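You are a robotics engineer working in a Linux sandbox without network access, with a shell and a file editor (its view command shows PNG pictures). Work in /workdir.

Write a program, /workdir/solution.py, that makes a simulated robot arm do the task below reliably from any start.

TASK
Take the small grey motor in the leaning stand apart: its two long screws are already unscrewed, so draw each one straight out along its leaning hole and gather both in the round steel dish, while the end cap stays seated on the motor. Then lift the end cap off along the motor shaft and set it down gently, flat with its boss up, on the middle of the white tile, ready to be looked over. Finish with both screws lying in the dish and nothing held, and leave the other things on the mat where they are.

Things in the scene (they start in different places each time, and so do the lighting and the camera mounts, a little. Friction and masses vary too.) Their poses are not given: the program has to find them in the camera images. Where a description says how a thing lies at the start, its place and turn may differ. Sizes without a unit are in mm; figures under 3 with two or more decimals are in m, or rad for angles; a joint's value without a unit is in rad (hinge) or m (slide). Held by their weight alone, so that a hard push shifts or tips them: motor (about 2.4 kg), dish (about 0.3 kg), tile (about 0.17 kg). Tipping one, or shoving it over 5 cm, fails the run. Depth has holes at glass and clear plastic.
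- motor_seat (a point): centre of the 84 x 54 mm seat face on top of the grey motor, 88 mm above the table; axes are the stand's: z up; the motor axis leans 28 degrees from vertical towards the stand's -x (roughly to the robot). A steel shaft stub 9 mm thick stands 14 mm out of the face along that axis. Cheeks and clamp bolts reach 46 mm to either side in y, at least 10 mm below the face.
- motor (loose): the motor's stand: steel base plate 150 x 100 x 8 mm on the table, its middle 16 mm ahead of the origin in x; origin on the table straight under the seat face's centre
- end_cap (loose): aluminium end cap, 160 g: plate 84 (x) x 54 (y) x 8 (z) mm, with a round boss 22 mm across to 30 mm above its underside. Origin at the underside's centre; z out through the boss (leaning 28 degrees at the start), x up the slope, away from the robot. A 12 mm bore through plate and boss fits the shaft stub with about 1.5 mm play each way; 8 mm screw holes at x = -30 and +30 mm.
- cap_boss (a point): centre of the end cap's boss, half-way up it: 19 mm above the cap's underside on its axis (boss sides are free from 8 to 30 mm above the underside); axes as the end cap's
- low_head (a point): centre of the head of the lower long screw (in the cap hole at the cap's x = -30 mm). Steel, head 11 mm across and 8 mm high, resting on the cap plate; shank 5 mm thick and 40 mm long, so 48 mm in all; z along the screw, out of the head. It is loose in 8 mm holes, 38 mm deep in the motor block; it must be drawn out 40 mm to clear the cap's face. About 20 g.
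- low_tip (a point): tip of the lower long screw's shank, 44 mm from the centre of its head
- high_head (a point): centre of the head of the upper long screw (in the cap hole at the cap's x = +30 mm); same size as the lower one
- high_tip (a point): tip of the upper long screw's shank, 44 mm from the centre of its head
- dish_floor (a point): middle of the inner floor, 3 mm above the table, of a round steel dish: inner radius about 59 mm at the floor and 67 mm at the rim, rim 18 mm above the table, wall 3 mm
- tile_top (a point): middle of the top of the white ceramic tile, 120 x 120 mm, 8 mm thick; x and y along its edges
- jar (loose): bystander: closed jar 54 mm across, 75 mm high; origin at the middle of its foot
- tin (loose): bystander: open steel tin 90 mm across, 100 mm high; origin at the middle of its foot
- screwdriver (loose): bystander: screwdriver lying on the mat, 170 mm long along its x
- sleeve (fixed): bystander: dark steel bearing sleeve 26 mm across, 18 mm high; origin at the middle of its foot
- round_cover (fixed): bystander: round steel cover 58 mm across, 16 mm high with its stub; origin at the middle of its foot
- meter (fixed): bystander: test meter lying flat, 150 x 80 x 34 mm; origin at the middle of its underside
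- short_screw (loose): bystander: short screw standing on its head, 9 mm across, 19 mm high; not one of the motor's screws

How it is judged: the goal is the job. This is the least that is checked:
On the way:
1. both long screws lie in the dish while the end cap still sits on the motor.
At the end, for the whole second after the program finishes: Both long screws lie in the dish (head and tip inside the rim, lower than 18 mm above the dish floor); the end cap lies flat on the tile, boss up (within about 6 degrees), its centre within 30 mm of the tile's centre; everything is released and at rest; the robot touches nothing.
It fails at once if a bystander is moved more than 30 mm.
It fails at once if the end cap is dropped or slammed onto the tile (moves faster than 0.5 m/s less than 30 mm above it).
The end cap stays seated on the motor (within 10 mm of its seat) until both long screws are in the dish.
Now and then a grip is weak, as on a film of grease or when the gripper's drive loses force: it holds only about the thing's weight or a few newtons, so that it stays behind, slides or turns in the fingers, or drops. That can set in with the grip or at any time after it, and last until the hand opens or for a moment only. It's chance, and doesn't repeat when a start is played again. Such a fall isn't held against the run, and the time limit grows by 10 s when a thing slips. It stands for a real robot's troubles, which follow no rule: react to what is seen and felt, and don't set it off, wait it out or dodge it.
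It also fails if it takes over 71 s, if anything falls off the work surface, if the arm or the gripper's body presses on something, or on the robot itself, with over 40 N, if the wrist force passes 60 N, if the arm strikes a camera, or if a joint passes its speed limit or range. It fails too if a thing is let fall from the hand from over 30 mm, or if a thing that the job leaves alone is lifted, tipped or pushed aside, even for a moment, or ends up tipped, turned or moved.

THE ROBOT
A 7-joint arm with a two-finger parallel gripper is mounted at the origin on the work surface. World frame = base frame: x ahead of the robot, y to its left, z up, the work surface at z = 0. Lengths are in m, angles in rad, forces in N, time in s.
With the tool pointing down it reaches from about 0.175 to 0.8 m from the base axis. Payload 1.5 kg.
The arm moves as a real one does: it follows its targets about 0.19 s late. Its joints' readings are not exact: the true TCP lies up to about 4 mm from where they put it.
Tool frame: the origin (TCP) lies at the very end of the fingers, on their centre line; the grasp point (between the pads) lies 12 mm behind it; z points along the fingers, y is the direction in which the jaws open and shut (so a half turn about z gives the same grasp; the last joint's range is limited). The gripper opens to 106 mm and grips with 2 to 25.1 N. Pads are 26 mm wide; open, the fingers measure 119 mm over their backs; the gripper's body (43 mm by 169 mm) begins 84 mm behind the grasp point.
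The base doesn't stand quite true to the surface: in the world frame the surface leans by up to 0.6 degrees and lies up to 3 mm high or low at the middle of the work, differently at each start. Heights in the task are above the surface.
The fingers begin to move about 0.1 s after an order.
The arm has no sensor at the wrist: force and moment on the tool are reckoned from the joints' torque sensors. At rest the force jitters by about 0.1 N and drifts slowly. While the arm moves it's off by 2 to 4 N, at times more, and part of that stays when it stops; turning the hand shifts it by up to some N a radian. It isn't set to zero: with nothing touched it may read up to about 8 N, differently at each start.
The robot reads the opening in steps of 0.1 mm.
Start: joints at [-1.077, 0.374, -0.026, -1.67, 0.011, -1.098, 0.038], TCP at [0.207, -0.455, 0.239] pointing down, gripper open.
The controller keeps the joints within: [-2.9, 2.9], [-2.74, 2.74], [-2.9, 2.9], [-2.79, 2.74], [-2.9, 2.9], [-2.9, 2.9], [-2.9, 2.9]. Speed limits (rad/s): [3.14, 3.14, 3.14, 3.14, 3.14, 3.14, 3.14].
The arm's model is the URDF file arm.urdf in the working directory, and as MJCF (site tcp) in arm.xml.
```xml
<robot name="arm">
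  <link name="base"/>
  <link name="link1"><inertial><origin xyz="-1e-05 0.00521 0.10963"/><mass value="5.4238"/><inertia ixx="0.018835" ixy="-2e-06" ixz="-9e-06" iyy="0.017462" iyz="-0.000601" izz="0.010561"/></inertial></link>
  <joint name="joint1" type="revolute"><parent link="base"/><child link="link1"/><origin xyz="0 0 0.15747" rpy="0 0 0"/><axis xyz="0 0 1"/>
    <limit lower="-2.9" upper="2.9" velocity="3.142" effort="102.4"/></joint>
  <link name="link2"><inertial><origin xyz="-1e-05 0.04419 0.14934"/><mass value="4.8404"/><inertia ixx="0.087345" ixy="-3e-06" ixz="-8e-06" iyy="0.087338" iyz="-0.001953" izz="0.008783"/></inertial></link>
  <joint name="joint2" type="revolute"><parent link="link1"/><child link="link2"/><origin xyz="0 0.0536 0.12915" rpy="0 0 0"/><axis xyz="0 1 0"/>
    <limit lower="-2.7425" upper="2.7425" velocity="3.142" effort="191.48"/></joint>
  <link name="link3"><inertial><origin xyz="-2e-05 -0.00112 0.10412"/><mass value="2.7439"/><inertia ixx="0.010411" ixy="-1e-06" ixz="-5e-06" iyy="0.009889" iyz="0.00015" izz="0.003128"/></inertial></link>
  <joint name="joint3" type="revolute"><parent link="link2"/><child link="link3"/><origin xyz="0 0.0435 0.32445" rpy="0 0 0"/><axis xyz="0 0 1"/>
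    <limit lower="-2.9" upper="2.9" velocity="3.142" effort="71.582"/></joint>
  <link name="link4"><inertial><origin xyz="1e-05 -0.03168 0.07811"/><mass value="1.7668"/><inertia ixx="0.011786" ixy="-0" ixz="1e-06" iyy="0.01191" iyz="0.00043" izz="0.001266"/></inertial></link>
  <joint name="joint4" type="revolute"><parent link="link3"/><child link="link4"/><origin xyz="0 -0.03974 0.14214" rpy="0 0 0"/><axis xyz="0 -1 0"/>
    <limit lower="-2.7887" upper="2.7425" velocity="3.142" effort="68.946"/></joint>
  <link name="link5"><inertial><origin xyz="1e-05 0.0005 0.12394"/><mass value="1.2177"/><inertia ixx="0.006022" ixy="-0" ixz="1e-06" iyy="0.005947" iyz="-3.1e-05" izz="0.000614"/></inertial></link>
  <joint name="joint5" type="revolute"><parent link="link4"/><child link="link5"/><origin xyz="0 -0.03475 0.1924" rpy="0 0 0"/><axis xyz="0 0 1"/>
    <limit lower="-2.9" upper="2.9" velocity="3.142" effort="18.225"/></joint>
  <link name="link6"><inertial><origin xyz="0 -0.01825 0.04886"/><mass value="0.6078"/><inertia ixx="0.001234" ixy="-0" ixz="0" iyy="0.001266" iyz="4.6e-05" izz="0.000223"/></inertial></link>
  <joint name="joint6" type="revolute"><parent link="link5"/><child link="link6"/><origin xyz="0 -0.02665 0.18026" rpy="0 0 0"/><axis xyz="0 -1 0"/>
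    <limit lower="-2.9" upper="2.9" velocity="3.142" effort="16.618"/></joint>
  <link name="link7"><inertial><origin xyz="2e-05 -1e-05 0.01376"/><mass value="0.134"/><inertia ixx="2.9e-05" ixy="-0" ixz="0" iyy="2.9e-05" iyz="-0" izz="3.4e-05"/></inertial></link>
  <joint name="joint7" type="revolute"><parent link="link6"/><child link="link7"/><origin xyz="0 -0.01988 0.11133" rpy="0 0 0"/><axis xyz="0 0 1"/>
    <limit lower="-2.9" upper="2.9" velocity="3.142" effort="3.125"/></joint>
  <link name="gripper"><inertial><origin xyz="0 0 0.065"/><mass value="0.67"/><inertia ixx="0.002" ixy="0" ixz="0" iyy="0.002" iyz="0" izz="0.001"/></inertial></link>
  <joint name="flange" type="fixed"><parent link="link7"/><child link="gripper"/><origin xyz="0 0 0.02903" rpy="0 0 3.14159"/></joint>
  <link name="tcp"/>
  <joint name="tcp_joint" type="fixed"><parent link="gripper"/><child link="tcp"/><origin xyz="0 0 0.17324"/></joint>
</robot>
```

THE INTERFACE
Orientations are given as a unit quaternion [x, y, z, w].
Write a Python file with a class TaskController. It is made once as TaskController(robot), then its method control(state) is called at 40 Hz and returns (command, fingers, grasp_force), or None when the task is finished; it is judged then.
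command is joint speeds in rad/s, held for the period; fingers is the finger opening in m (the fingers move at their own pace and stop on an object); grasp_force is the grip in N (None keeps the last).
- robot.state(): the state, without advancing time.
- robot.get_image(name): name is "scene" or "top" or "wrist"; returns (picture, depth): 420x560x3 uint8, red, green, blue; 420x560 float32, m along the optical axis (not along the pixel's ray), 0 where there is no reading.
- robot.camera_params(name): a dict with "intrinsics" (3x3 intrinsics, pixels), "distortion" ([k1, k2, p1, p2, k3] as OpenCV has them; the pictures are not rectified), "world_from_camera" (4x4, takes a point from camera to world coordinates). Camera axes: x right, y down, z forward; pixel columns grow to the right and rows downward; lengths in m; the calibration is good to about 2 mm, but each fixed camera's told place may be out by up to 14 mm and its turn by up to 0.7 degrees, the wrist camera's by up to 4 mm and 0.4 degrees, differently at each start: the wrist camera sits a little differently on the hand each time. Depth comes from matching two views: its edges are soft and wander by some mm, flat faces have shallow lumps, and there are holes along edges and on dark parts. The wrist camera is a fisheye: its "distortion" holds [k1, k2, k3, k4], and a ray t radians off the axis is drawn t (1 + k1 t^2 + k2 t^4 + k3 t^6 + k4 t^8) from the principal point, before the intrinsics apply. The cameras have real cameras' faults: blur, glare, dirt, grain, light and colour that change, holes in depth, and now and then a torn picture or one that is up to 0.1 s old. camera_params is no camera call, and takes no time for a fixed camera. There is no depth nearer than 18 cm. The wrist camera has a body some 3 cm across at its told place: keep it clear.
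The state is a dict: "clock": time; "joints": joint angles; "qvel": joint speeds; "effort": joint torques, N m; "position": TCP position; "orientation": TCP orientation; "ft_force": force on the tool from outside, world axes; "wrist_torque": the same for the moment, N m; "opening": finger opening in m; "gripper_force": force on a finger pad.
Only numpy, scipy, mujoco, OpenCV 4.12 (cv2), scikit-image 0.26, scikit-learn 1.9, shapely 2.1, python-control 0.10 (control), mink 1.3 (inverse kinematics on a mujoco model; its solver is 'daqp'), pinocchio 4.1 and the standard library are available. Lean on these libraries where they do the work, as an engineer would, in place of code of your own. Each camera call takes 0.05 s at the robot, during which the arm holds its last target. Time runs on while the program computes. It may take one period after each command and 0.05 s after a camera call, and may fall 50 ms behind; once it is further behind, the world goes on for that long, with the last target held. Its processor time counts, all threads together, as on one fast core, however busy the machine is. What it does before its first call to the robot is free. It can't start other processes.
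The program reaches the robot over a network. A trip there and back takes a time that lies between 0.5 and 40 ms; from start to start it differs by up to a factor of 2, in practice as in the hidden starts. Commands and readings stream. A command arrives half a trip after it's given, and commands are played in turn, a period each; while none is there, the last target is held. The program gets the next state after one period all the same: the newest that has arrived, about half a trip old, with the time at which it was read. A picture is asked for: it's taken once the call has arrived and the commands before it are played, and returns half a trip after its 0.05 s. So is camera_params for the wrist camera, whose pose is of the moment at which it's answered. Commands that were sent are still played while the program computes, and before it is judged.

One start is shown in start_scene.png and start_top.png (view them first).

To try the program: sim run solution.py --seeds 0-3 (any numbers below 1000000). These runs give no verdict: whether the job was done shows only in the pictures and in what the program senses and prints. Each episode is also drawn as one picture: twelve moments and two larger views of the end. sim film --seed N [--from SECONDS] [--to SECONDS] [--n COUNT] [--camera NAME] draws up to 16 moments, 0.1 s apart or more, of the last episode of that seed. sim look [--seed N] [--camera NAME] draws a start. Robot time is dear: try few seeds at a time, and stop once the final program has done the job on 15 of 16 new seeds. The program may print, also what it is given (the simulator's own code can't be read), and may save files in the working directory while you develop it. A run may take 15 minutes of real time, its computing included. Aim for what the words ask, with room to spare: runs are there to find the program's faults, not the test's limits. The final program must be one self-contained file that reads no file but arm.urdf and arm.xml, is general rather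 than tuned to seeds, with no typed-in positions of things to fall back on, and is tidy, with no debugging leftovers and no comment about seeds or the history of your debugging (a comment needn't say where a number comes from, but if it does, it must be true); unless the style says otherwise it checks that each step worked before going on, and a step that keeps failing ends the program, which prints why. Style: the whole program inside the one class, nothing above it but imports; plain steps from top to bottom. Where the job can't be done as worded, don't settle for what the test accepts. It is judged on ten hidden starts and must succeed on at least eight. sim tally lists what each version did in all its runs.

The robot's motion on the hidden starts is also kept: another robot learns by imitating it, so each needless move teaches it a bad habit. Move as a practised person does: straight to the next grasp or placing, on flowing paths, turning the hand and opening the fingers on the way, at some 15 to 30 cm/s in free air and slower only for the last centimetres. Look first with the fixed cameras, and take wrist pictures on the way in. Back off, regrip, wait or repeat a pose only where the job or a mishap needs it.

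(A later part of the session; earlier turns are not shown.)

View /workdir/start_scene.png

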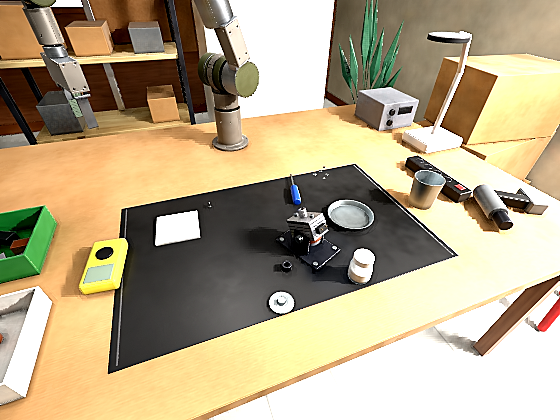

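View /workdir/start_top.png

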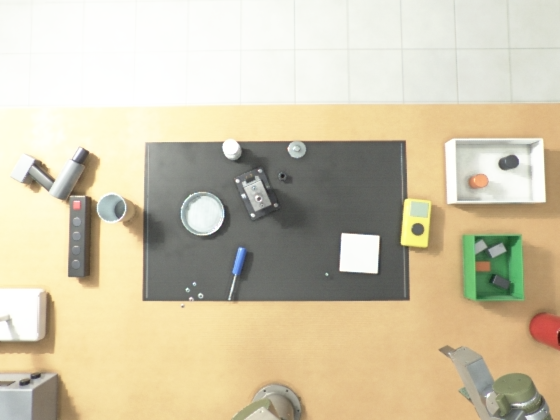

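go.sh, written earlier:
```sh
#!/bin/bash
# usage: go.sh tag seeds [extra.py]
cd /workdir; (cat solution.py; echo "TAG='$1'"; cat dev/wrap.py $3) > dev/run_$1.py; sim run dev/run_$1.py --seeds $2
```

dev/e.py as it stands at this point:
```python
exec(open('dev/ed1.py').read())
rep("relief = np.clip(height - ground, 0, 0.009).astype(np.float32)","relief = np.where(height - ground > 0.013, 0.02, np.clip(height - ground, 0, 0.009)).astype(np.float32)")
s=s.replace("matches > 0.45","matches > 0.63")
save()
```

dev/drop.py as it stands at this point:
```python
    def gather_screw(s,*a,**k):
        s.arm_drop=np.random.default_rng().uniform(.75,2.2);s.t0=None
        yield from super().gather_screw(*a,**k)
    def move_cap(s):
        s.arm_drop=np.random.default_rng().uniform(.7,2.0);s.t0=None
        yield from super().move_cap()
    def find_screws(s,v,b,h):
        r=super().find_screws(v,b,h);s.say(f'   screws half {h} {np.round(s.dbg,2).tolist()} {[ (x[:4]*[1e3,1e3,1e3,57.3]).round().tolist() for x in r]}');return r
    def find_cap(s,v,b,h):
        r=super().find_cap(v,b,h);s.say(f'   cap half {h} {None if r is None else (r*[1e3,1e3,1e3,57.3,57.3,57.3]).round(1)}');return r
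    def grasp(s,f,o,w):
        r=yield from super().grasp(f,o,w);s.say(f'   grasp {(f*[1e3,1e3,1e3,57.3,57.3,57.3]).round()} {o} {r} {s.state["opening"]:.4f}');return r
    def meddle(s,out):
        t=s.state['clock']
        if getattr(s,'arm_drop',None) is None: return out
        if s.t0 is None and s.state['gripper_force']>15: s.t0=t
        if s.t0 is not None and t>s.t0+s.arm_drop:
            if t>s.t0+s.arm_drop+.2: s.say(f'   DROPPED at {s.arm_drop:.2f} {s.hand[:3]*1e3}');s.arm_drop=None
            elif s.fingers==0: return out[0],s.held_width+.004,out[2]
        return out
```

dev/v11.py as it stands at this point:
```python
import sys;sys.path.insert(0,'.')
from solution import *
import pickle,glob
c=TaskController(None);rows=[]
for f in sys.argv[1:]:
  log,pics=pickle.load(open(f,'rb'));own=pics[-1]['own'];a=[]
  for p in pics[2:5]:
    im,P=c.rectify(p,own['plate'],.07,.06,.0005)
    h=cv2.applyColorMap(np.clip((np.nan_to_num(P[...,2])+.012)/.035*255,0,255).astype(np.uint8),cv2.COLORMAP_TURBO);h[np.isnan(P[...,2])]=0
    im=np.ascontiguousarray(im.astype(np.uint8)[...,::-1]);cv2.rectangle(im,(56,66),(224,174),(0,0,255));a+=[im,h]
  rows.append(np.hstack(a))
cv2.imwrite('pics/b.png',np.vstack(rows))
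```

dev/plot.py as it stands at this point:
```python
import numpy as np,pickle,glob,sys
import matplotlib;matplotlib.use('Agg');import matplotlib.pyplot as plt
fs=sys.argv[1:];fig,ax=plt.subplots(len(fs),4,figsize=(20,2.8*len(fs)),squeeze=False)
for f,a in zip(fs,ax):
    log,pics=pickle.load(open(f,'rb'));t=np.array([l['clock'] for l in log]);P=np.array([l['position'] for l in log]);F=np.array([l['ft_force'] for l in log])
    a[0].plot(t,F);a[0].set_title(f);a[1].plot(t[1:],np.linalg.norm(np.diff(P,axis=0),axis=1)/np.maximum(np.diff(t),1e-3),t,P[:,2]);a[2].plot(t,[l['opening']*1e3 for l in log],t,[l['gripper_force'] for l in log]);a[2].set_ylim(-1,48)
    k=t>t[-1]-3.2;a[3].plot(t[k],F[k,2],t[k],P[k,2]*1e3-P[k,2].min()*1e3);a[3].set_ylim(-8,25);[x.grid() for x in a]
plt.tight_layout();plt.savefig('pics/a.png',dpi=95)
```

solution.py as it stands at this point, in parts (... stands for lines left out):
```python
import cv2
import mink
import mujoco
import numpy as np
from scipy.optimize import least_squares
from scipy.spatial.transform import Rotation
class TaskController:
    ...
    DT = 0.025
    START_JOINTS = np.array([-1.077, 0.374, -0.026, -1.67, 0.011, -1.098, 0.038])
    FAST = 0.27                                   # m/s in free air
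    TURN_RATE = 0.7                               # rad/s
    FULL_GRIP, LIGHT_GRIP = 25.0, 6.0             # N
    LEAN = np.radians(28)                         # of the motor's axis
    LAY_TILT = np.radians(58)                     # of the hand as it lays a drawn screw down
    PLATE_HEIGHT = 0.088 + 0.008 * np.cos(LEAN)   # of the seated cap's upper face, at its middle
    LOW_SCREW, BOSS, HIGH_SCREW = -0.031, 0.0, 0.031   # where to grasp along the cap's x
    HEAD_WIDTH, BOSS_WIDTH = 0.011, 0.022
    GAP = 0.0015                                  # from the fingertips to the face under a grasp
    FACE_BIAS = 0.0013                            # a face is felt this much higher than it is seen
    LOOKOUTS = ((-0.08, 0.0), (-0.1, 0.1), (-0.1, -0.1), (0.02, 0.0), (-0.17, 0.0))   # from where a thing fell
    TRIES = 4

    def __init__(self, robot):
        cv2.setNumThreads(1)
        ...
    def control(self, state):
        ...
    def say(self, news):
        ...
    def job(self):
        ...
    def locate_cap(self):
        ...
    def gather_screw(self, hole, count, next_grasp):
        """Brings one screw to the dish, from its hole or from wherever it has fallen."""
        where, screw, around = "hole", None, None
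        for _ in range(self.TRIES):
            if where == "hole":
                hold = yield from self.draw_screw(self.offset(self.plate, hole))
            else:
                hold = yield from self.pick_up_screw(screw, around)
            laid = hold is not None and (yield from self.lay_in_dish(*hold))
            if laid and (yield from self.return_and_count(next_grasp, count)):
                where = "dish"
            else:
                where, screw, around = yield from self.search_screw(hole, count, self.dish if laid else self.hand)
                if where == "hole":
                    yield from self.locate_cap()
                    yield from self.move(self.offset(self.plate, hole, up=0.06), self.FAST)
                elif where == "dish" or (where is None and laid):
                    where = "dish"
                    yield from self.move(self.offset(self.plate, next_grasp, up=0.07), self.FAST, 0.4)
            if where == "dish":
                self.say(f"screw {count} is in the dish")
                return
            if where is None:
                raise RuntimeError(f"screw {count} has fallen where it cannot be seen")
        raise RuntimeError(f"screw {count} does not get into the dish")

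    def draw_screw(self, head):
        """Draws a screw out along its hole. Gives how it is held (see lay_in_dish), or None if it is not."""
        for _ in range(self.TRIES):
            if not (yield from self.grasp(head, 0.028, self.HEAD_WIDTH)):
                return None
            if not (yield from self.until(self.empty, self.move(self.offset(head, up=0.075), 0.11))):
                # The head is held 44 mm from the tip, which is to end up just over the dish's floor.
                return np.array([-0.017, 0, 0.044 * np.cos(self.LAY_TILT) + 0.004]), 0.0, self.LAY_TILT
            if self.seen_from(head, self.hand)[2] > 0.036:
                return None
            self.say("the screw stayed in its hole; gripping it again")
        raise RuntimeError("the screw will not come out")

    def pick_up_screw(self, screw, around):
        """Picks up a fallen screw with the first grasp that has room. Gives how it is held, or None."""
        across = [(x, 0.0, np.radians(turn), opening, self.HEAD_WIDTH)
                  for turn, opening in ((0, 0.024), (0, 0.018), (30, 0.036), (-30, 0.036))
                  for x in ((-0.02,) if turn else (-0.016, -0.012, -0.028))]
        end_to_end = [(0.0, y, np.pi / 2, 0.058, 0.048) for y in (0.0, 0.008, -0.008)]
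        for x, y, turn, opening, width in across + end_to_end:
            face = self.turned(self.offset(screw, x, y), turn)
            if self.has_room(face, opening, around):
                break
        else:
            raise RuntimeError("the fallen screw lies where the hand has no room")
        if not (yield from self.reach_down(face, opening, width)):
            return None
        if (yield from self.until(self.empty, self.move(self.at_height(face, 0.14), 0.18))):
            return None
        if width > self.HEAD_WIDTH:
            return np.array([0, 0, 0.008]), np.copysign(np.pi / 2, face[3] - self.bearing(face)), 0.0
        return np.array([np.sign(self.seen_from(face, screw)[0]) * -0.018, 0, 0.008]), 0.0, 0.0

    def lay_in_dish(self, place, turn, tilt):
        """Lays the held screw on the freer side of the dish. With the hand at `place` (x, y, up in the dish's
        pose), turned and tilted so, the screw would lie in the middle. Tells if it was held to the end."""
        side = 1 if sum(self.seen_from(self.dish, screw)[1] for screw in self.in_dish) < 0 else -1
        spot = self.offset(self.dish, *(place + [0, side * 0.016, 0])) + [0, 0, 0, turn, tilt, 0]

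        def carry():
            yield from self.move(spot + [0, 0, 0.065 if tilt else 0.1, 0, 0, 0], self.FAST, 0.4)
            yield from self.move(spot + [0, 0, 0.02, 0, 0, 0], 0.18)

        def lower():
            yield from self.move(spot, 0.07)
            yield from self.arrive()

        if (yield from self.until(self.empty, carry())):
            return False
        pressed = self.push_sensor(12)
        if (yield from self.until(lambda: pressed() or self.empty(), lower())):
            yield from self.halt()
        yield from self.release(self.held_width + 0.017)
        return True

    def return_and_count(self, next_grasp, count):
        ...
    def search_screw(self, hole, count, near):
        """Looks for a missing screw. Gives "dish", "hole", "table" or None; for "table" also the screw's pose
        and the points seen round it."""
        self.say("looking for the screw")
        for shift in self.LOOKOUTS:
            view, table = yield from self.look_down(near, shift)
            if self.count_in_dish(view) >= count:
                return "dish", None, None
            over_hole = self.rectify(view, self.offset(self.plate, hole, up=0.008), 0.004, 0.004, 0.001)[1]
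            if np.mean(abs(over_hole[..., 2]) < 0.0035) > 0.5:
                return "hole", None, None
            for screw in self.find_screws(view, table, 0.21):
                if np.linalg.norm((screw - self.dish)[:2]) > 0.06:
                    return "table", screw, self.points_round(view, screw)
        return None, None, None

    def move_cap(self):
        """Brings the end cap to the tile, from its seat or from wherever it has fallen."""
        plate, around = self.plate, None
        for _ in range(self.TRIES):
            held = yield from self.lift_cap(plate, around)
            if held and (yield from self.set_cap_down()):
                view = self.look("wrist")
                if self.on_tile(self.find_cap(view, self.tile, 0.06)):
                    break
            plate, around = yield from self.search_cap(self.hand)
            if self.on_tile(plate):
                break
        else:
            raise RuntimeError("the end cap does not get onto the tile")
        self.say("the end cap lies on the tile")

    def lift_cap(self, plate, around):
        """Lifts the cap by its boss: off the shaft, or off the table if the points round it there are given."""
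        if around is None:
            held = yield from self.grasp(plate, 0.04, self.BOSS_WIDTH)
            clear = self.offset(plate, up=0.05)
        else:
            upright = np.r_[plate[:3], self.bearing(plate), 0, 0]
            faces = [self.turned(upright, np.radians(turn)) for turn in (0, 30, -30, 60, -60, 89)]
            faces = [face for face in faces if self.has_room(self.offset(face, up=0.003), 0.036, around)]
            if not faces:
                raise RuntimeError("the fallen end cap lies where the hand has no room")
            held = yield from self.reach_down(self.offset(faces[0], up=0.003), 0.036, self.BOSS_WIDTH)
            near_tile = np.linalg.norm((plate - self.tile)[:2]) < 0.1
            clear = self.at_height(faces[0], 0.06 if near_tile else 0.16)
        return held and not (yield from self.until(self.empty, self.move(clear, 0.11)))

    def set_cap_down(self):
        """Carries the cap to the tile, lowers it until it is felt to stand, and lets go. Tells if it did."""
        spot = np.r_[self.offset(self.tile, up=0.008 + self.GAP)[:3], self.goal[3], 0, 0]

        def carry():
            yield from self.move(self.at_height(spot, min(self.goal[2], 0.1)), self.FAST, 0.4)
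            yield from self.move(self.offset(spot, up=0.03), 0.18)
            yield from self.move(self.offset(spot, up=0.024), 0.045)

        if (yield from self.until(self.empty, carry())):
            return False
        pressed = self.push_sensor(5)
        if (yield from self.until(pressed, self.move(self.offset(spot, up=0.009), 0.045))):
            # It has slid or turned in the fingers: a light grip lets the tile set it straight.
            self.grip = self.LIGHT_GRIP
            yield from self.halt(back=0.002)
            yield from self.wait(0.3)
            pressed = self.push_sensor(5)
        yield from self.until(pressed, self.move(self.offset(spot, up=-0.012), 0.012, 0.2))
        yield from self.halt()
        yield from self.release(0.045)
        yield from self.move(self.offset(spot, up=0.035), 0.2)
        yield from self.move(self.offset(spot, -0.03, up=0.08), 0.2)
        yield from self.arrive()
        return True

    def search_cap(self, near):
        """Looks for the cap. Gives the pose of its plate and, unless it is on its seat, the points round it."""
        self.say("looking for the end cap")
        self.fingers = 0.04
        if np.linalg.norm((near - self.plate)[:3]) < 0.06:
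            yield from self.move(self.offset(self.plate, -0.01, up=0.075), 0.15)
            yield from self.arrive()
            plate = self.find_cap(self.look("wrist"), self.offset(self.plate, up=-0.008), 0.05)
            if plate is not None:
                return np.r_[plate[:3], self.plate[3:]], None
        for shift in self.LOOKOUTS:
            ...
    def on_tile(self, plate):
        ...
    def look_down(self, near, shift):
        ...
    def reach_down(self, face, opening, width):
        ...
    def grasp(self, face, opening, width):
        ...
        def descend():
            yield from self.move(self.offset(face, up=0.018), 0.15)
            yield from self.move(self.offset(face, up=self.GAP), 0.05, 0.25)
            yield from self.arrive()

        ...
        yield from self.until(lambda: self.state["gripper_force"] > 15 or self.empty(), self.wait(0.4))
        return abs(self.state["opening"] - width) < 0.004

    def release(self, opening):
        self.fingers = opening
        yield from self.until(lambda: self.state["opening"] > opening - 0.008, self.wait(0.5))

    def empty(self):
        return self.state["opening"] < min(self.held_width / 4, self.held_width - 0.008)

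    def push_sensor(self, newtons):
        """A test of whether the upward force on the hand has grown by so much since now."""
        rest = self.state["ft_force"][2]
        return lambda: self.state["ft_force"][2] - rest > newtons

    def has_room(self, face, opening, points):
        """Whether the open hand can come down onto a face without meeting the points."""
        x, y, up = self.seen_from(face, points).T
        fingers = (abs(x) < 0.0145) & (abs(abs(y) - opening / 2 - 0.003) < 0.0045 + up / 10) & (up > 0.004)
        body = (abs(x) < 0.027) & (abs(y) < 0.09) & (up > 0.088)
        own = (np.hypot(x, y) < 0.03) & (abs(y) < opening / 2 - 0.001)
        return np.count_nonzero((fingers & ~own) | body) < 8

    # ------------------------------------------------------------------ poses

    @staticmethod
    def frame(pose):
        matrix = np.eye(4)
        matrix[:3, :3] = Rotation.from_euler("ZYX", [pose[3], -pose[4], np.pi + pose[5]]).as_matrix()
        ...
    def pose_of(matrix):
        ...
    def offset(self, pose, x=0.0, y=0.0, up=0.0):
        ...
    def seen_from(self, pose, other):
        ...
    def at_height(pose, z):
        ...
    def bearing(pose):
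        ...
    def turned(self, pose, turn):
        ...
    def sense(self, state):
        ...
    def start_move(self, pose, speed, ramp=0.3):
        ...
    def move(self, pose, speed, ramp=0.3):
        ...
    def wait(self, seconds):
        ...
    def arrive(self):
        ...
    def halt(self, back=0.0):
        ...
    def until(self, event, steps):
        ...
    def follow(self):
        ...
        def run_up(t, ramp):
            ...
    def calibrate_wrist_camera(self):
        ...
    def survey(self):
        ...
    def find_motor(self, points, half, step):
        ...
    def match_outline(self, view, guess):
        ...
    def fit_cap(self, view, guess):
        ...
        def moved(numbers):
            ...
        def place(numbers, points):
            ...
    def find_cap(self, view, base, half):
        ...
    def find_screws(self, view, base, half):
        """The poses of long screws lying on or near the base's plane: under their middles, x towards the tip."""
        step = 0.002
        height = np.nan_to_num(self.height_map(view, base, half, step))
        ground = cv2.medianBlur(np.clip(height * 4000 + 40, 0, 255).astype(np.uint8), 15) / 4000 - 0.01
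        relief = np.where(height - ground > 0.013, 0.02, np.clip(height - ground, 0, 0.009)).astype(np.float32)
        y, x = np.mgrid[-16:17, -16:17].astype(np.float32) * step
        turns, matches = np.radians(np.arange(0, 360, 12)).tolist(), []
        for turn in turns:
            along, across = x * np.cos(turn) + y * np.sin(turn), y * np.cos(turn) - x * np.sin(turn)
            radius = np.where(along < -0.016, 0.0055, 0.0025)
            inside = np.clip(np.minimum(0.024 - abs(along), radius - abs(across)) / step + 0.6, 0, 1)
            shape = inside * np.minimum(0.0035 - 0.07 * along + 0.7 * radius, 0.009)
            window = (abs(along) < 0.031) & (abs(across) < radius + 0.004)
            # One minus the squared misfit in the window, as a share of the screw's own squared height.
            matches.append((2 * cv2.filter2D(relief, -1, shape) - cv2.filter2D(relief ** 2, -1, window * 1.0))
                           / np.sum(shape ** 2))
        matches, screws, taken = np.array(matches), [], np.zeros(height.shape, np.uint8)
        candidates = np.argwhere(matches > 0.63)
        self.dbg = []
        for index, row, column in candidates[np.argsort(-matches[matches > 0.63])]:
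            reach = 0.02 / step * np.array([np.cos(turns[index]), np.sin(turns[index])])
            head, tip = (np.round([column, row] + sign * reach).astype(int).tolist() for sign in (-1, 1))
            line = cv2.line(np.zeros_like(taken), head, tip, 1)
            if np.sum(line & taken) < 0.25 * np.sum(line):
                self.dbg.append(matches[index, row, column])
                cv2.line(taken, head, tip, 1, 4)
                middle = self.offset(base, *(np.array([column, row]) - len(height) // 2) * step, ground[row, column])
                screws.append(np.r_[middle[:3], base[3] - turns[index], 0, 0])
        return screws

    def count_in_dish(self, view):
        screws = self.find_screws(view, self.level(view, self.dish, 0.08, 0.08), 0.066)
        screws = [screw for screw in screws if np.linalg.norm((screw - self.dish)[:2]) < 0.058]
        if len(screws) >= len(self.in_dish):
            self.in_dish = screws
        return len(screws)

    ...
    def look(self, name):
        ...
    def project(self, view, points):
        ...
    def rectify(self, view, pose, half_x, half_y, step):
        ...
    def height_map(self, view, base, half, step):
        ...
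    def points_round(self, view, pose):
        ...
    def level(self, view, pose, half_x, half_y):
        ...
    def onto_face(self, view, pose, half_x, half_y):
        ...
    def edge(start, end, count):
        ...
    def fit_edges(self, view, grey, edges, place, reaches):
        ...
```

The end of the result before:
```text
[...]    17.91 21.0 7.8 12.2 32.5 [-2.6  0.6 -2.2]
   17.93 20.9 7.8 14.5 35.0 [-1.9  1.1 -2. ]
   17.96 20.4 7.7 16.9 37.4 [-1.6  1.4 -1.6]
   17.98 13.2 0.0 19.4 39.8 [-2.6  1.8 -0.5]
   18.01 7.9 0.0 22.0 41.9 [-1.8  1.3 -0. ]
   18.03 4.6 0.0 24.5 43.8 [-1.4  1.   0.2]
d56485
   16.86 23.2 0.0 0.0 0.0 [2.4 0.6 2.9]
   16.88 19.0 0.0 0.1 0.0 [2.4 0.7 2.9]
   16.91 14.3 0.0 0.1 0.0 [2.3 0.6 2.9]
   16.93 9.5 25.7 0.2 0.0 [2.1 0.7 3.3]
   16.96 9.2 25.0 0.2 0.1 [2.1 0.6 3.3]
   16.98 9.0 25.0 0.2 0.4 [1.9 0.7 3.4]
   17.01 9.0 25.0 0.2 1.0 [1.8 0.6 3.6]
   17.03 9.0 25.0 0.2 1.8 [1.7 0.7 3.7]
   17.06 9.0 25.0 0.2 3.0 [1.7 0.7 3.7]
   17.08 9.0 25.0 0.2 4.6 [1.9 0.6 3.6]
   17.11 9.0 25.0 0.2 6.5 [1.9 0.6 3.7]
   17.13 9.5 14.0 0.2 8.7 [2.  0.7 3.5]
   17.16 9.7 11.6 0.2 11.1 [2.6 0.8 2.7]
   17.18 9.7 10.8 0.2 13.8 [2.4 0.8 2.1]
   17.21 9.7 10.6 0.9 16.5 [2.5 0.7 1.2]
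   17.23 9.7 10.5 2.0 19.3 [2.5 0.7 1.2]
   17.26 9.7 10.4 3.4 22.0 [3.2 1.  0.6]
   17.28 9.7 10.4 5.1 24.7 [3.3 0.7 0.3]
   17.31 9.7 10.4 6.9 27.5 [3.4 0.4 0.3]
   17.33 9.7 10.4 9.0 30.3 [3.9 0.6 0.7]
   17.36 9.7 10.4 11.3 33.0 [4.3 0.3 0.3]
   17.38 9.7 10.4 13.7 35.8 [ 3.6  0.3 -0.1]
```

```bash
cd /workdir; cat > dev/e.py <<'E'
exec(open('dev/ed1.py').read())
func('draw_screw','''
    def draw_screw(self, head):
        """Draws a screw out along its hole. Gives how it is held (see lay_in_dish), or None if it is not."""
        if not (yield from self.take(head, 0.028, self.HEAD_WIDTH, self.offset(head, up=0.075), guided=0.034)):
            return None
        # The head is held 44 mm from the tip, which is to end up just over the dish's floor.
        return np.array([-0.017, 0, 0.044 * np.cos(self.LAY_TILT) + 0.004]), 0.0, self.LAY_TILT
''')
rep('''        if not (yield from self.reach_down(face, opening, width)):
            return None
        if (yield from self.until(self.empty, self.move(self.at_height(face, 0.14), 0.18))):
            return None
''','''        yield from self.reach_over(face, opening)
        if not (yield from self.take(face, opening, width, self.at_height(face, 0.14))):
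            return None
''')
rep('''            yield from self.halt()
        yield from self.release(self.held_width + 0.017)
''','''            yield from self.halt()
        if self.empty():
            return False
        yield from self.release(self.held_width + 0.017)
''')
func('lift_cap','''
    def lift_cap(self, plate, around):
        """Lifts the cap by its boss: off the shaft, or off the table if the points round it there are given."""
        if around is None:
            return (yield from self.take(plate, 0.04, self.BOSS_WIDTH, self.offset(plate, up=0.045)))
        upright = np.r_[plate[:2], plate[2] + 0.002, self.bearing(plate), 0, 0]
        for turn in np.radians([0, 30, -30, 60, -60, 89]):
            face = self.turned(upright, turn)
            if self.has_room(face, 0.036, around):
                break
        else:
            raise RuntimeError("the fallen end cap lies where the hand has no room")
        yield from self.reach_over(face, 0.036)
        near_tile = np.linalg.norm((plate - self.tile)[:2]) < 0.1
        return (yield from self.take(face, 0.036, self.BOSS_WIDTH, self.at_height(face, 0.06 if near_tile else 0.16)))
''')
func('set_cap_down','''
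    def set_cap_down(self):
        """Carries the cap to the tile, lowers it until it is felt to stand, and lets go. Tells if it did."""
        spot = np.r_[self.offset(self.tile, up=0.008 + self.GAP)[:3], self.goal[3], 0, 0]

        def carry():
            yield from self.move(self.at_height(spot, min(self.goal[2], 0.1)), self.FAST, 0.4)
            yield from self.move(self.offset(spot, up=0.03), 0.18)
            yield from self.move(self.offset(spot, up=0.024), 0.045)

        def lower():
            if self.seen_from(spot, self.goal)[2] > 0.01:
                yield from self.move(self.offset(spot, up=0.008), 0.045)
            yield from self.move(self.offset(spot, up=-0.012), 0.012, 0.2)

        if (yield from self.until(self.empty, carry())):
            return False
        yield from self.touch_down(lower(), 5)
        if not self.empty() and self.seen_from(spot, self.hand)[2] > 0.007:
            self.say("the end cap has shifted in the fingers; a light grip lets the tile set it straight")
            self.grip = self.LIGHT_GRIP
            yield from self.move(self.offset(self.goal, up=0.001), 0.05, 0.1)
            yield from self.wait(0.3)
            yield from self.touch_down(self.move(self.offset(spot, up=-0.012), 0.012, 0.2), 5)
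        if self.empty():
            return False
        yield from self.release(0.045)
        yield from self.move(self.offset(spot, up=0.035), 0.2)
        yield from self.move(self.offset(spot, -0.03, up=0.08), 0.2)
        yield from self.arrive()
        return True
'''.replace('''            if self.seen_from(spot, self.goal)[2] > 0.01:
    ''',''))
rep('''        pressed = self.push_sensor(12)
        if (yield from self.until(lambda: pressed() or self.empty(), lower())):
            yield from self.halt()
''','''        yield from self.touch_down(lower(), 12)
''')
func('push_sensor','''
    def touch_down(self, steps, newtons):
        """Runs the steps of a descent, but halts if the upward force grows by so much or the hand is empty."""
        rest = self.state["ft_force"][2]
        if (yield from self.until(lambda: self.state["ft_force"][2] - rest > newtons or self.empty(), steps)):
            yield from self.halt()
''')
func('reach_down','''
    def reach_over(self, face, opening):
        self.fingers = opening
        yield from self.move(self.at_height(face, 0.15), self.FAST, 0.4)

    def take(self, face, opening, width, clear, guided=0.006):
        """Grasps the thing on a face and lifts it to a pose. Tells if it is held. A thing that slips before
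        it is `guided` high is back in its place, and is gripped afresh."""
        def lifted():
            return self.seen_from(face, self.hand)[2] - self.GAP

        def slipping():
            return self.empty() or (self.state["gripper_force"] < 0.7 * self.grip and lifted() < 0.005)

        for _ in range(self.TRIES):
            if not (yield from self.grasp(face, opening, width)):
                return False
            if not (yield from self.until(slipping, self.move(clear, 0.11))):
                return True
            if lifted() > guided:
                return False
            self.say("the grip is weak; gripping again")
            self.fingers = opening
            yield from self.halt()
        raise RuntimeError("the grip keeps failing")
''')
rep('''            yield from self.move(self.offset(face, up=0.018), 0.15)
''','''            if self.seen_from(face, self.goal)[2] > 0.018:
                yield from self.move(self.offset(face, up=0.018), 0.15)
''')
func('empty','''
    def empty(self):
        return self.state["opening"] < (0.016 if self.held_width == self.BOSS_WIDTH else 0.0025)
''')
func('has_room','''
    def has_room(self, face, opening, points):
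        """Whether the open hand can come down onto a face without meeting the points."""
        x, y, up = self.seen_from(face, points).T
        beyond_pad = abs(y) - opening / 2
        fingers = (abs(x) < 0.015) & (beyond_pad > -0.001) & (beyond_pad < 0.008 + up / 10) & (up > 0.004)
        body = (abs(x) < 0.027) & (abs(y) < 0.09) & (up > 0.088)
        return np.count_nonzero(fingers | body) < 6
''')
rep("        self.dbg = []\n","")
rep("                self.dbg.append(matches[index, row, column])\n","")
rep("[:2]) > 0.06:","[:2]) > self.DISH_RADIUS:")
rep("[:2]) < 0.058]","[:2]) < self.DISH_RADIUS]")
rep("    GAP = 0.0015 ","    DISH_RADIUS = 0.062\n    GAP = 0.0015 ")
save()
E
python dev/e.py; sed -i 's/ {np.round(s.dbg,2).tolist()}//' dev/drop.py
cat > dev/verb.py <<'E'
    def find_screws(s,v,b,h):
        r=super().find_screws(v,b,h);s.say(f'   screws half {h} {[ np.r_[s.seen_from(s.dish,x)[:2]*1e3,x[2]*1e3,np.degrees(x[3]-s.dish[3])%360].round().tolist() for x in r]}');return r
    def find_cap(s,v,b,h):
        r=super().find_cap(v,b,h);s.say(f'   cap half {h} {None if r is None else np.r_[s.seen_from(s.tile,r)*1e3,np.degrees(r[4:])].round(1)}');return r
    def fit_cap(s,v,g):
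        r=super().fit_cap(v,g);s.say(f'   fit {None if r is None else (r[:4]*[1e3,1e3,1e3,57.3]).round(1)}');return r
    def halt(s,back=0.):
        s.say(f'   halt {back} z {s.hand[2]*1e3:.1f} tile {s.tile[2]*1e3+9.5:.1f} dish {s.dish[2]*1e3+27.3:.1f}');yield from super().halt(back)
E
dev/go.sh p 12-19 dev/verb.py | grep -v "picture\|printed"
```

```text
seed 12: ran (24.02 s, 0.12 s of it while the program computed)
  peaks (forces smoothed over 0.04 s; joint_speed as a share of its limit): {'wrist_N': 7.66, 'joint_speed': 0.49}
      3.1 s     fit [656.5  34.9  94.  -14.1]
      3.4 s     fit [656.4  34.5  94.  -14.2]
      8.8 s     screws half 0.066 [[2.0, -16.0, 4.0, 0.0]]
      9.6 s  screw 1 is in the dish
     11.2 s  the grip is weak; gripping again
     11.2 s     halt 0.0 z 111.7 tile 17.6 dish 30.4
     16.0 s     screws half 0.066 [[2.0, -16.0, 4.0, 0.0], [-0.0, 16.0, 4.0, 0.0]]
     16.8 s  screw 2 is in the dish
     21.4 s     halt 0.0 z 17.8 tile 17.6 dish 30.4
     22.7 s     cap half 0.06 [-0.3  0.5  8.2 -0.  -0.4]
     22.7 s  the end cap lies on the tile
    key 53634
seed 13: ran (23.99 s, 0.07 s of it while the program computed)
  peaks (forces smoothed over 0.04 s; joint_speed as a share of its limit): {'wrist_N': 5.37, 'joint_speed': 0.46}
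      2.9 s     fit [581.7  17.6  92.3 -11.9]
      3.2 s     fit [581.   17.2  92.7 -11.8]
      8.7 s     screws half 0.066 [[2.0, -16.0, 1.0, 0.0]]
      9.5 s  screw 1 is in the dish
     15.2 s     screws half 0.066 [[2.0, -16.0, 1.0, 0.0], [0.0, 16.0, 1.0, 0.0]]
     16.0 s  screw 2 is in the dish
     17.6 s  the grip is weak; gripping again
     17.6 s     halt 0.0 z 95.7 tile 16.1 dish 28.9
     21.4 s     halt 0.0 z 18.2 tile 16.1 dish 28.9
     22.7 s     cap half 0.06 [ 1.3  1.4 10.2 -0.5 -0.4]
     22.7 s  the end cap lies on the tile
    key 57251
seed 14: ran (22.91 s, 0.07 s of it while the program computed)
  peaks (forces smoothed over 0.04 s; joint_speed as a share of its limit): {'wrist_N': 5.81, 'joint_speed': 0.45}
      2.8 s     fit [616.8 -12.7  92.2  14.9]
      3.1 s     fit [616.8 -12.8  92.2  14.7]
      8.6 s     screws half 0.066 [[-0.0, -16.0, 2.0, 0.0]]
      9.3 s  screw 1 is in the dish
     14.9 s     screws half 0.066 [[0.0, 16.0, 2.0, 0.0], [0.0, -16.0, 2.0, 0.0]]
     15.6 s  screw 2 is in the dish
     20.4 s     halt 0.0 z 16.8 tile 15.8 dish 28.6
     21.6 s     cap half 0.06 [ 1.8  1.   8.4 -0.2 -0.3]
     21.6 s  the end cap lies on the tile
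    key 55445
seed 15: ran (21.67 s, 0.07 s of it while the program computed)
  peaks (forces smoothed over 0.04 s; joint_speed as a share of its limit): {'wrist_N': 8.69, 'joint_speed': 0.57}
      2.9 s     fit [595.6  -3.3  88.7 -23. ]
      3.2 s     fit [595.3  -3.3  88.7 -23.1]
      8.3 s     screws half 0.066 [[0.0, -16.0, -4.0, 0.0]]
      9.0 s  screw 1 is in the dish
     14.2 s     screws half 0.066 [[0.0, -16.0, -4.0, 0.0], [0.0, 16.0, -4.0, 0.0]]
     14.8 s  screw 2 is in the dish
     19.1 s     halt 0.0 z 16.4 tile 12.2 dish 25.0
     20.4 s     cap half 0.06 [ 1.4  1.3 11.6 -0.   0.5]
     20.4 s  the end cap lies on the tile
    key 53980
seed 16: ran (22.72 s, 0.07 s of it while the program computed)
  peaks (forces smoothed over 0.04 s; joint_speed as a share of its limit): {'wrist_N': 7.47, 'joint_speed': 0.46}
      2.6 s     fit [582.7 -36.6  95.1 -12.7]
      2.9 s     fit [582.6 -36.2  95.2 -13.4]
      8.6 s     screws half 0.066 [[0.0, -14.0, 3.0, 0.0]]
      9.5 s  screw 1 is in the dish
     15.2 s     screws half 0.066 [[0.0, -16.0, 3.0, 0.0], [0.0, 16.0, 2.0, 0.0]]
     16.1 s  screw 2 is in the dish
     20.2 s     halt 0.0 z 21.6 tile 18.7 dish 31.5
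     21.4 s     cap half 0.06 [ 0.7  0.7 10.4 -0.2 -0.5]
     21.4 s  the end cap lies on the tile
    key 53579
seed 17: ran (21.39 s, 0.07 s of it while the program computed)
  peaks (forces smoothed over 0.04 s; joint_speed as a share of its limit): {'wrist_N': 2.63, 'joint_speed': 0.5}
      2.6 s     fit [609.5 -78.9  92.1 -14.6]
      2.9 s     fit [609.2 -79.2  92.1 -14. ]
      8.0 s     screws half 0.066 [[0.0, -16.0, -0.0, 0.0]]
      8.6 s  screw 1 is in the dish
     13.8 s     screws half 0.066 [[0.0, -16.0, -0.0, 0.0], [0.0, 16.0, -1.0, 0.0]]
     14.4 s  screw 2 is in the dish
     18.9 s     halt 0.0 z 20.7 tile 15.6 dish 28.4
     20.1 s     cap half 0.06 [ 0.3  1.3 12.4  0.1  0.3]
     20.1 s  the end cap lies on the tile
    key 56090
seed 18: ran (22.94 s, 0.07 s of it while the program computed)
  peaks (forces smoothed over 0.04 s; joint_speed as a share of its limit): {'wrist_N': 8.36, 'joint_speed': 0.47}
      3.0 s     fit [634.7  27.   94.7 -17.7]
      3.3 s     fit [634.   26.6  95.  -17.4]
      8.7 s     screws half 0.066 [[-0.0, -16.0, 3.0, 0.0]]
      9.5 s  screw 1 is in the dish
     15.1 s     screws half 0.066 [[0.0, -16.0, 3.0, 0.0], [0.0, 16.0, 3.0, 0.0]]
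     15.8 s  screw 2 is in the dish
     20.4 s     halt 0.0 z 20.4 tile 18.4 dish 31.2
     21.6 s     cap half 0.06 [ 1.   1.4  9.7  0.3 -0.2]
     21.6 s  the end cap lies on the tile
    key 54257
seed 19: ran (22.34 s, 0.07 s of it while the program computed)
  peaks (forces smoothed over 0.04 s; joint_speed as a share of its limit): {'wrist_N': 7.29, 'joint_speed': 0.49}
      2.9 s     fit [562.6  40.6  92.5 -12. ]
      3.2 s     fit [562.8  41.5  92.7 -11.9]
      8.6 s     screws half 0.066 [[-0.0, -16.0, 2.0, 0.0]]
      9.2 s  screw 1 is in the dish
     14.6 s     screws half 0.066 [[-0.0, -16.0, 3.0, 0.0], [-0.0, 16.0, 2.0, 0.0]]
     15.2 s  screw 2 is in the dish
     19.8 s     halt 0.0 z 16.2 tile 16.2 dish 29.0
     21.0 s     cap half 0.06 [0.9 1.1 7.5 0.1 0.3]
     21.0 s  the end cap lies on the tile
    key 56015
8 run
```

```bash
cd /workdir; cat > dev/final.py <<'E'
import sys;sys.path.insert(0,'.')
from solution import *
import pickle,glob
import matplotlib;matplotlib.use('Agg');import matplotlib.pyplot as plt
c=TaskController(None);cols=[]
for f in sys.argv[1:]:
    log,pics=pickle.load(open(f,'rb'));own=pics[-1]['own']
    a=c.rectify(pics[-1],c.offset(own['tile'],up=.002),.078,.078,.0007)[0];b=c.rectify(pics[-2],own['dish'],.078,.078,.0007)[0]
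    a=np.ascontiguousarray(a.astype(np.uint8)[...,::-1]);b=np.ascontiguousarray(b.astype(np.uint8)[...,::-1])
    cv2.circle(a,(111,111),86,(0,0,255));cv2.circle(b,(111,111),84,(0,0,255));cols.append(np.vstack([a,b]))
cv2.imwrite('pics/b.png',np.hstack(cols))
fig,ax=plt.subplots(3,1,figsize=(18,11))
for f,a in zip(sys.argv[1:3],ax):
    log,pics=pickle.load(open(f,'rb'));t=np.array([l['clock'] for l in log]);P=np.array([l['position'] for l in log])
    a.plot(t[1:],np.linalg.norm(np.diff(P,axis=0),axis=1)/np.maximum(np.diff(t),1e-3),t,P[:,2],t,[l['opening'] for l in log]);a.grid();ax[2].plot(P[:,1],P[:,2])
ax[2].set_aspect(1);plt.tight_layout();plt.savefig('pics/a.png',dpi=90)
E
python dev/final.py data/p5*.pkl
```

View /workdir/pics/b.png

View /workdir/pics/a.png

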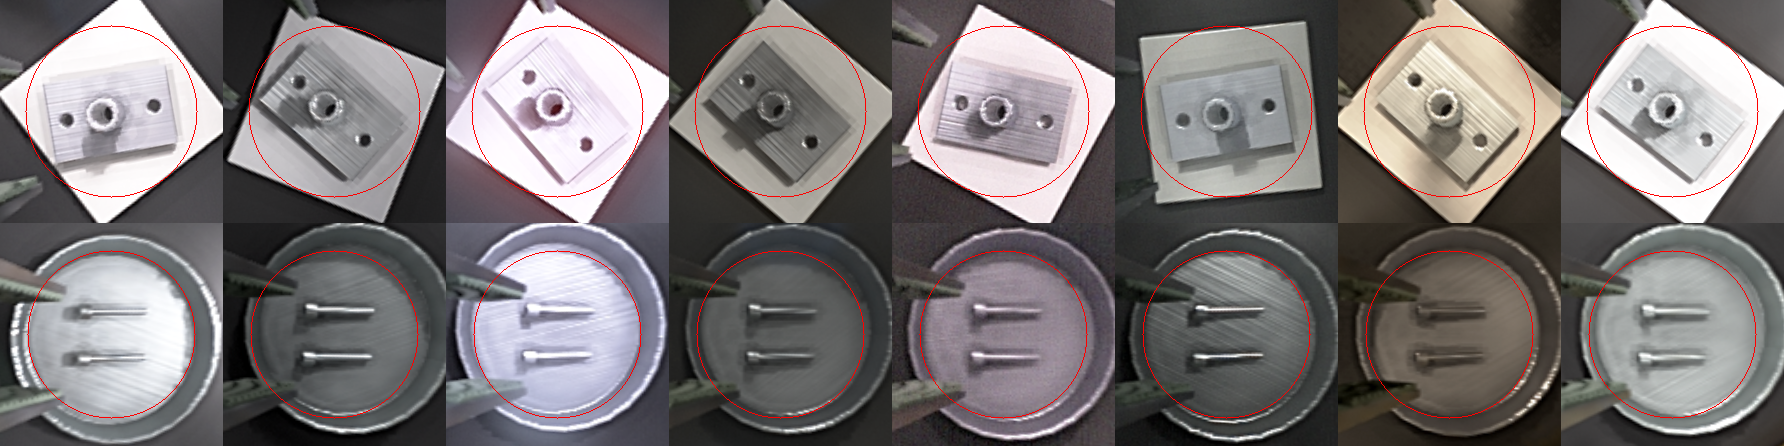

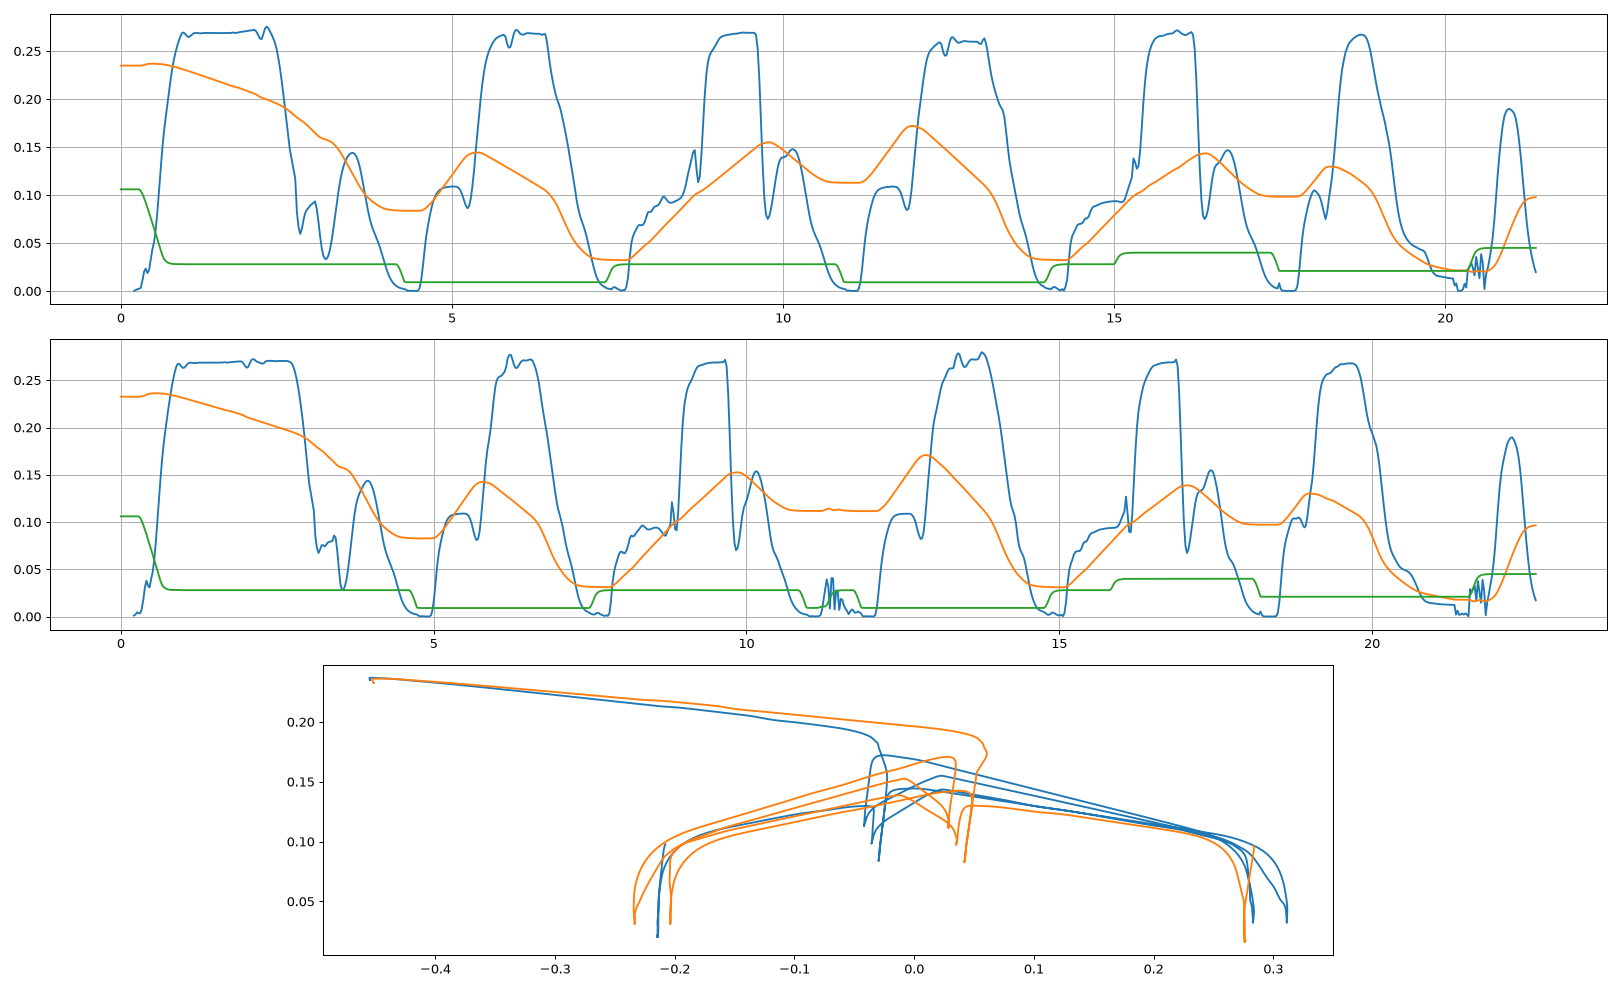

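```bash
cd /workdir; cat > dev/clear.py <<'E'
import sys;sys.path.insert(0,'.')
from solution import *
import pickle
np.set_printoptions(precision=1,suppress=True,linewidth=200)
c=TaskController(None)
for f in sys.argv[1:]:
    log,pics=pickle.load(open(f,'rb'));pl=pics[-1]['own']['plate']
    P=c.seen_from(pl,np.array([l['position'] for l in log]))*1e3;g=np.array([l['gripper_force'] for l in log])>10
    out=f
    for i in np.where(g[1:]&~g[:-1])[0]:
        if np.linalg.norm(P[i])>50: continue
        back=[i-np.argmax(P[i::-1,2]>h) for h in (40,24,10)];fw=[i+np.argmax(P[i:,2]>h) for h in (17,30,43)]
        out+=f'\n   at {P[i]} in(40,24,10) {[ (P[k,:2]-P[i,:2]).round(1).tolist() for k in back]} out(17,30,43) {[(P[k,:2]-P[i,:2]).round(1).tolist() for k in fw]}'
    print(out)
E
python dev/clear.py data/p5*.pkl
```

```text
data/p53579.pkl
   at [-30.5  -0.2   2.1] in(40,24,10) [[-0.3, 0.2], [-0.7, 0.3], [-0.3, 0.2]] out(17,30,43) [[0.2, 0.3], [0.4, 0.0], [0.3, -0.0]]
   at [31.4 -0.3  2.1] in(40,24,10) [[-13.5, -23.8], [-4.9, -7.9], [-1.1, -1.1]] out(17,30,43) [[0.4, 0.5], [0.6, 0.2], [0.4, 0.2]]
   at [ 0.4 -0.5  2. ] in(40,24,10) [[-10.3, -22.4], [-3.7, -6.9], [-0.9, -0.8]] out(17,30,43) [[-0.1, 0.6], [-0.7, 1.2], [0.0, 0.0]]
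data/p53634.pkl
   at [-30.5  -0.2   2.2] in(40,24,10) [[-0.7, 0.0], [-0.9, 0.4], [-0.3, 0.3]] out(17,30,43) [[0.2, 0.2], [0.4, -0.1], [0.3, -0.1]]
   at [31.4 -0.   2.2] in(40,24,10) [[-10.5, 25.4], [-4.7, 10.1], [-1.5, 0.8]] out(17,30,43) [[0.1, 0.5], [0.3, 0.3], [0.3, -0.1]]
   at [31.2 -0.3  2. ] in(40,24,10) [[-10.4, 25.7], [-4.6, 10.5], [-1.3, 1.1]] out(17,30,43) [[0.2, 0.8], [0.5, 0.6], [0.4, 0.3]]
   at [ 0.4 -0.1  2.1] in(40,24,10) [[-10.2, 33.9], [-3.8, 10.9], [-1.2, 1.3]] out(17,30,43) [[-0.5, 0.1], [-1.0, -0.4], [-8.7, -8.3]]
data/p53980.pkl
   at [-30.6  -0.3   2.1] in(40,24,10) [[-0.8, 0.3], [-0.7, 0.6], [-0.3, 0.4]] out(17,30,43) [[0.2, 0.1], [0.4, -0.1], [0.2, -0.1]]
   at [31.4  0.   2.1] in(40,24,10) [[-10.5, 31.1], [-4.3, 11.7], [-1.4, 1.1]] out(17,30,43) [[0.3, -0.2], [0.5, -0.4], [0.3, -0.4]]
   at [ 0.4 -0.1  2. ] in(40,24,10) [[-7.8, 35.6], [-2.7, 12.8], [-1.1, 1.6]] out(17,30,43) [[-0.4, 0.1], [-0.9, -0.5], [-8.4, -8.3]]
data/p54257.pkl
   at [-30.5  -0.3   2.2] in(40,24,10) [[-0.6, -0.1], [-0.7, 0.4], [-0.4, 0.5]] out(17,30,43) [[0.2, 0.2], [0.4, -0.1], [0.2, -0.1]]
   at [31.4 -0.   2.2] in(40,24,10) [[-5.8, 30.8], [-2.4, 11.7], [-1.0, 1.4]] out(17,30,43) [[0.3, -0.1], [0.5, -0.4], [0.3, -0.3]]
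   at [ 0.5 -0.1  2.1] in(40,24,10) [[-3.3, 38.5], [-1.6, 13.9], [-0.6, 2.0]] out(17,30,43) [[-0.4, 0.1], [-0.5, -0.6], [-7.1, -12.6]]
data/p55445.pkl
   at [-30.7   0.2   2.1] in(40,24,10) [[-0.9, -0.5], [-1.4, -0.8], [-0.7, -0.5]] out(17,30,43) [[0.3, -0.1], [0.5, 0.1], [0.4, 0.2]]
   at [31.3  0.2  2.1] in(40,24,10) [[-14.0, 20.4], [-4.9, 6.3], [-0.8, -0.1]] out(17,30,43) [[0.4, -0.1], [0.6, 0.1], [0.4, 0.2]]
   at [0.3 0.2 2. ] in(40,24,10) [[-10.7, 19.8], [-4.3, 7.4], [-0.7, 0.2]] out(17,30,43) [[-0.3, -0.2], [-0.4, 0.1], [0.0, 0.0]]
data/p56015.pkl
   at [-30.6  -0.3   2.1] in(40,24,10) [[1.9, -1.6], [-0.6, 0.2], [-0.6, 0.5]] out(17,30,43) [[0.3, 0.2], [0.5, -0.1], [0.3, -0.1]]
   at [31.4 -0.2  2.2] in(40,24,10) [[-17.1, -20.8], [-6.4, -7.2], [-1.1, 0.1]] out(17,30,43) [[0.4, 0.2], [0.5, -0.1], [0.4, -0.1]]
   at [ 0.5 -0.3  2.1] in(40,24,10) [[-11.9, -20.0], [-5.1, -7.8], [-0.9, -0.0]] out(17,30,43) [[-0.2, 0.4], [-0.2, 0.5], [0.0, 0.0]]
data/p56090.pkl
   at [-30.5  -0.1   2.1] in(40,24,10) [[-0.6, -0.1], [-0.9, 0.1], [-0.4, 0.1]] out(17,30,43) [[0.2, 0.2], [0.4, 0.0], [0.3, 0.0]]
   at [31.3 -0.1  2.1] in(40,24,10) [[-13.9, 28.0], [-5.4, 10.2], [-1.2, 1.7]] out(17,30,43) [[0.4, 0.2], [0.6, 0.1], [0.5, -0.0]]
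   at [ 0.4 -0.2  2.1] in(40,24,10) [[-10.0, 27.6], [-3.9, 10.9], [-1.0, 1.9]] out(17,30,43) [[-0.3, 0.3], [-0.6, 0.4], [-7.0, -14.2]]
data/p57251.pkl
   at [-30.6  -0.2   2.1] in(40,24,10) [[1.7, -1.3], [-1.1, 0.5], [-0.5, 0.4]] out(17,30,43) [[0.3, 0.2], [0.5, -0.0], [0.3, -0.0]]
   at [31.4  0.   2.1] in(40,24,10) [[-5.2, 36.1], [-1.8, 13.0], [-0.6, 1.9]] out(17,30,43) [[0.4, -0.0], [0.5, -0.3], [0.4, -0.3]]
   at [ 0.5 -0.1  2. ] in(40,24,10) [[-1.3, 34.3], [-0.6, 11.8], [-0.5, 1.6]] out(17,30,43) [[-0.5, 0.2], [-0.5, -0.3], [-5.4, -27.4]]
   at [ 0.1 -0.   1.8] in(40,24,10) [[-0.9, 34.3], [-0.2, 11.8], [-0.1, 1.6]] out(17,30,43) [[-0.1, 0.2], [-0.1, -0.3], [-5.0, -27.4]]
```

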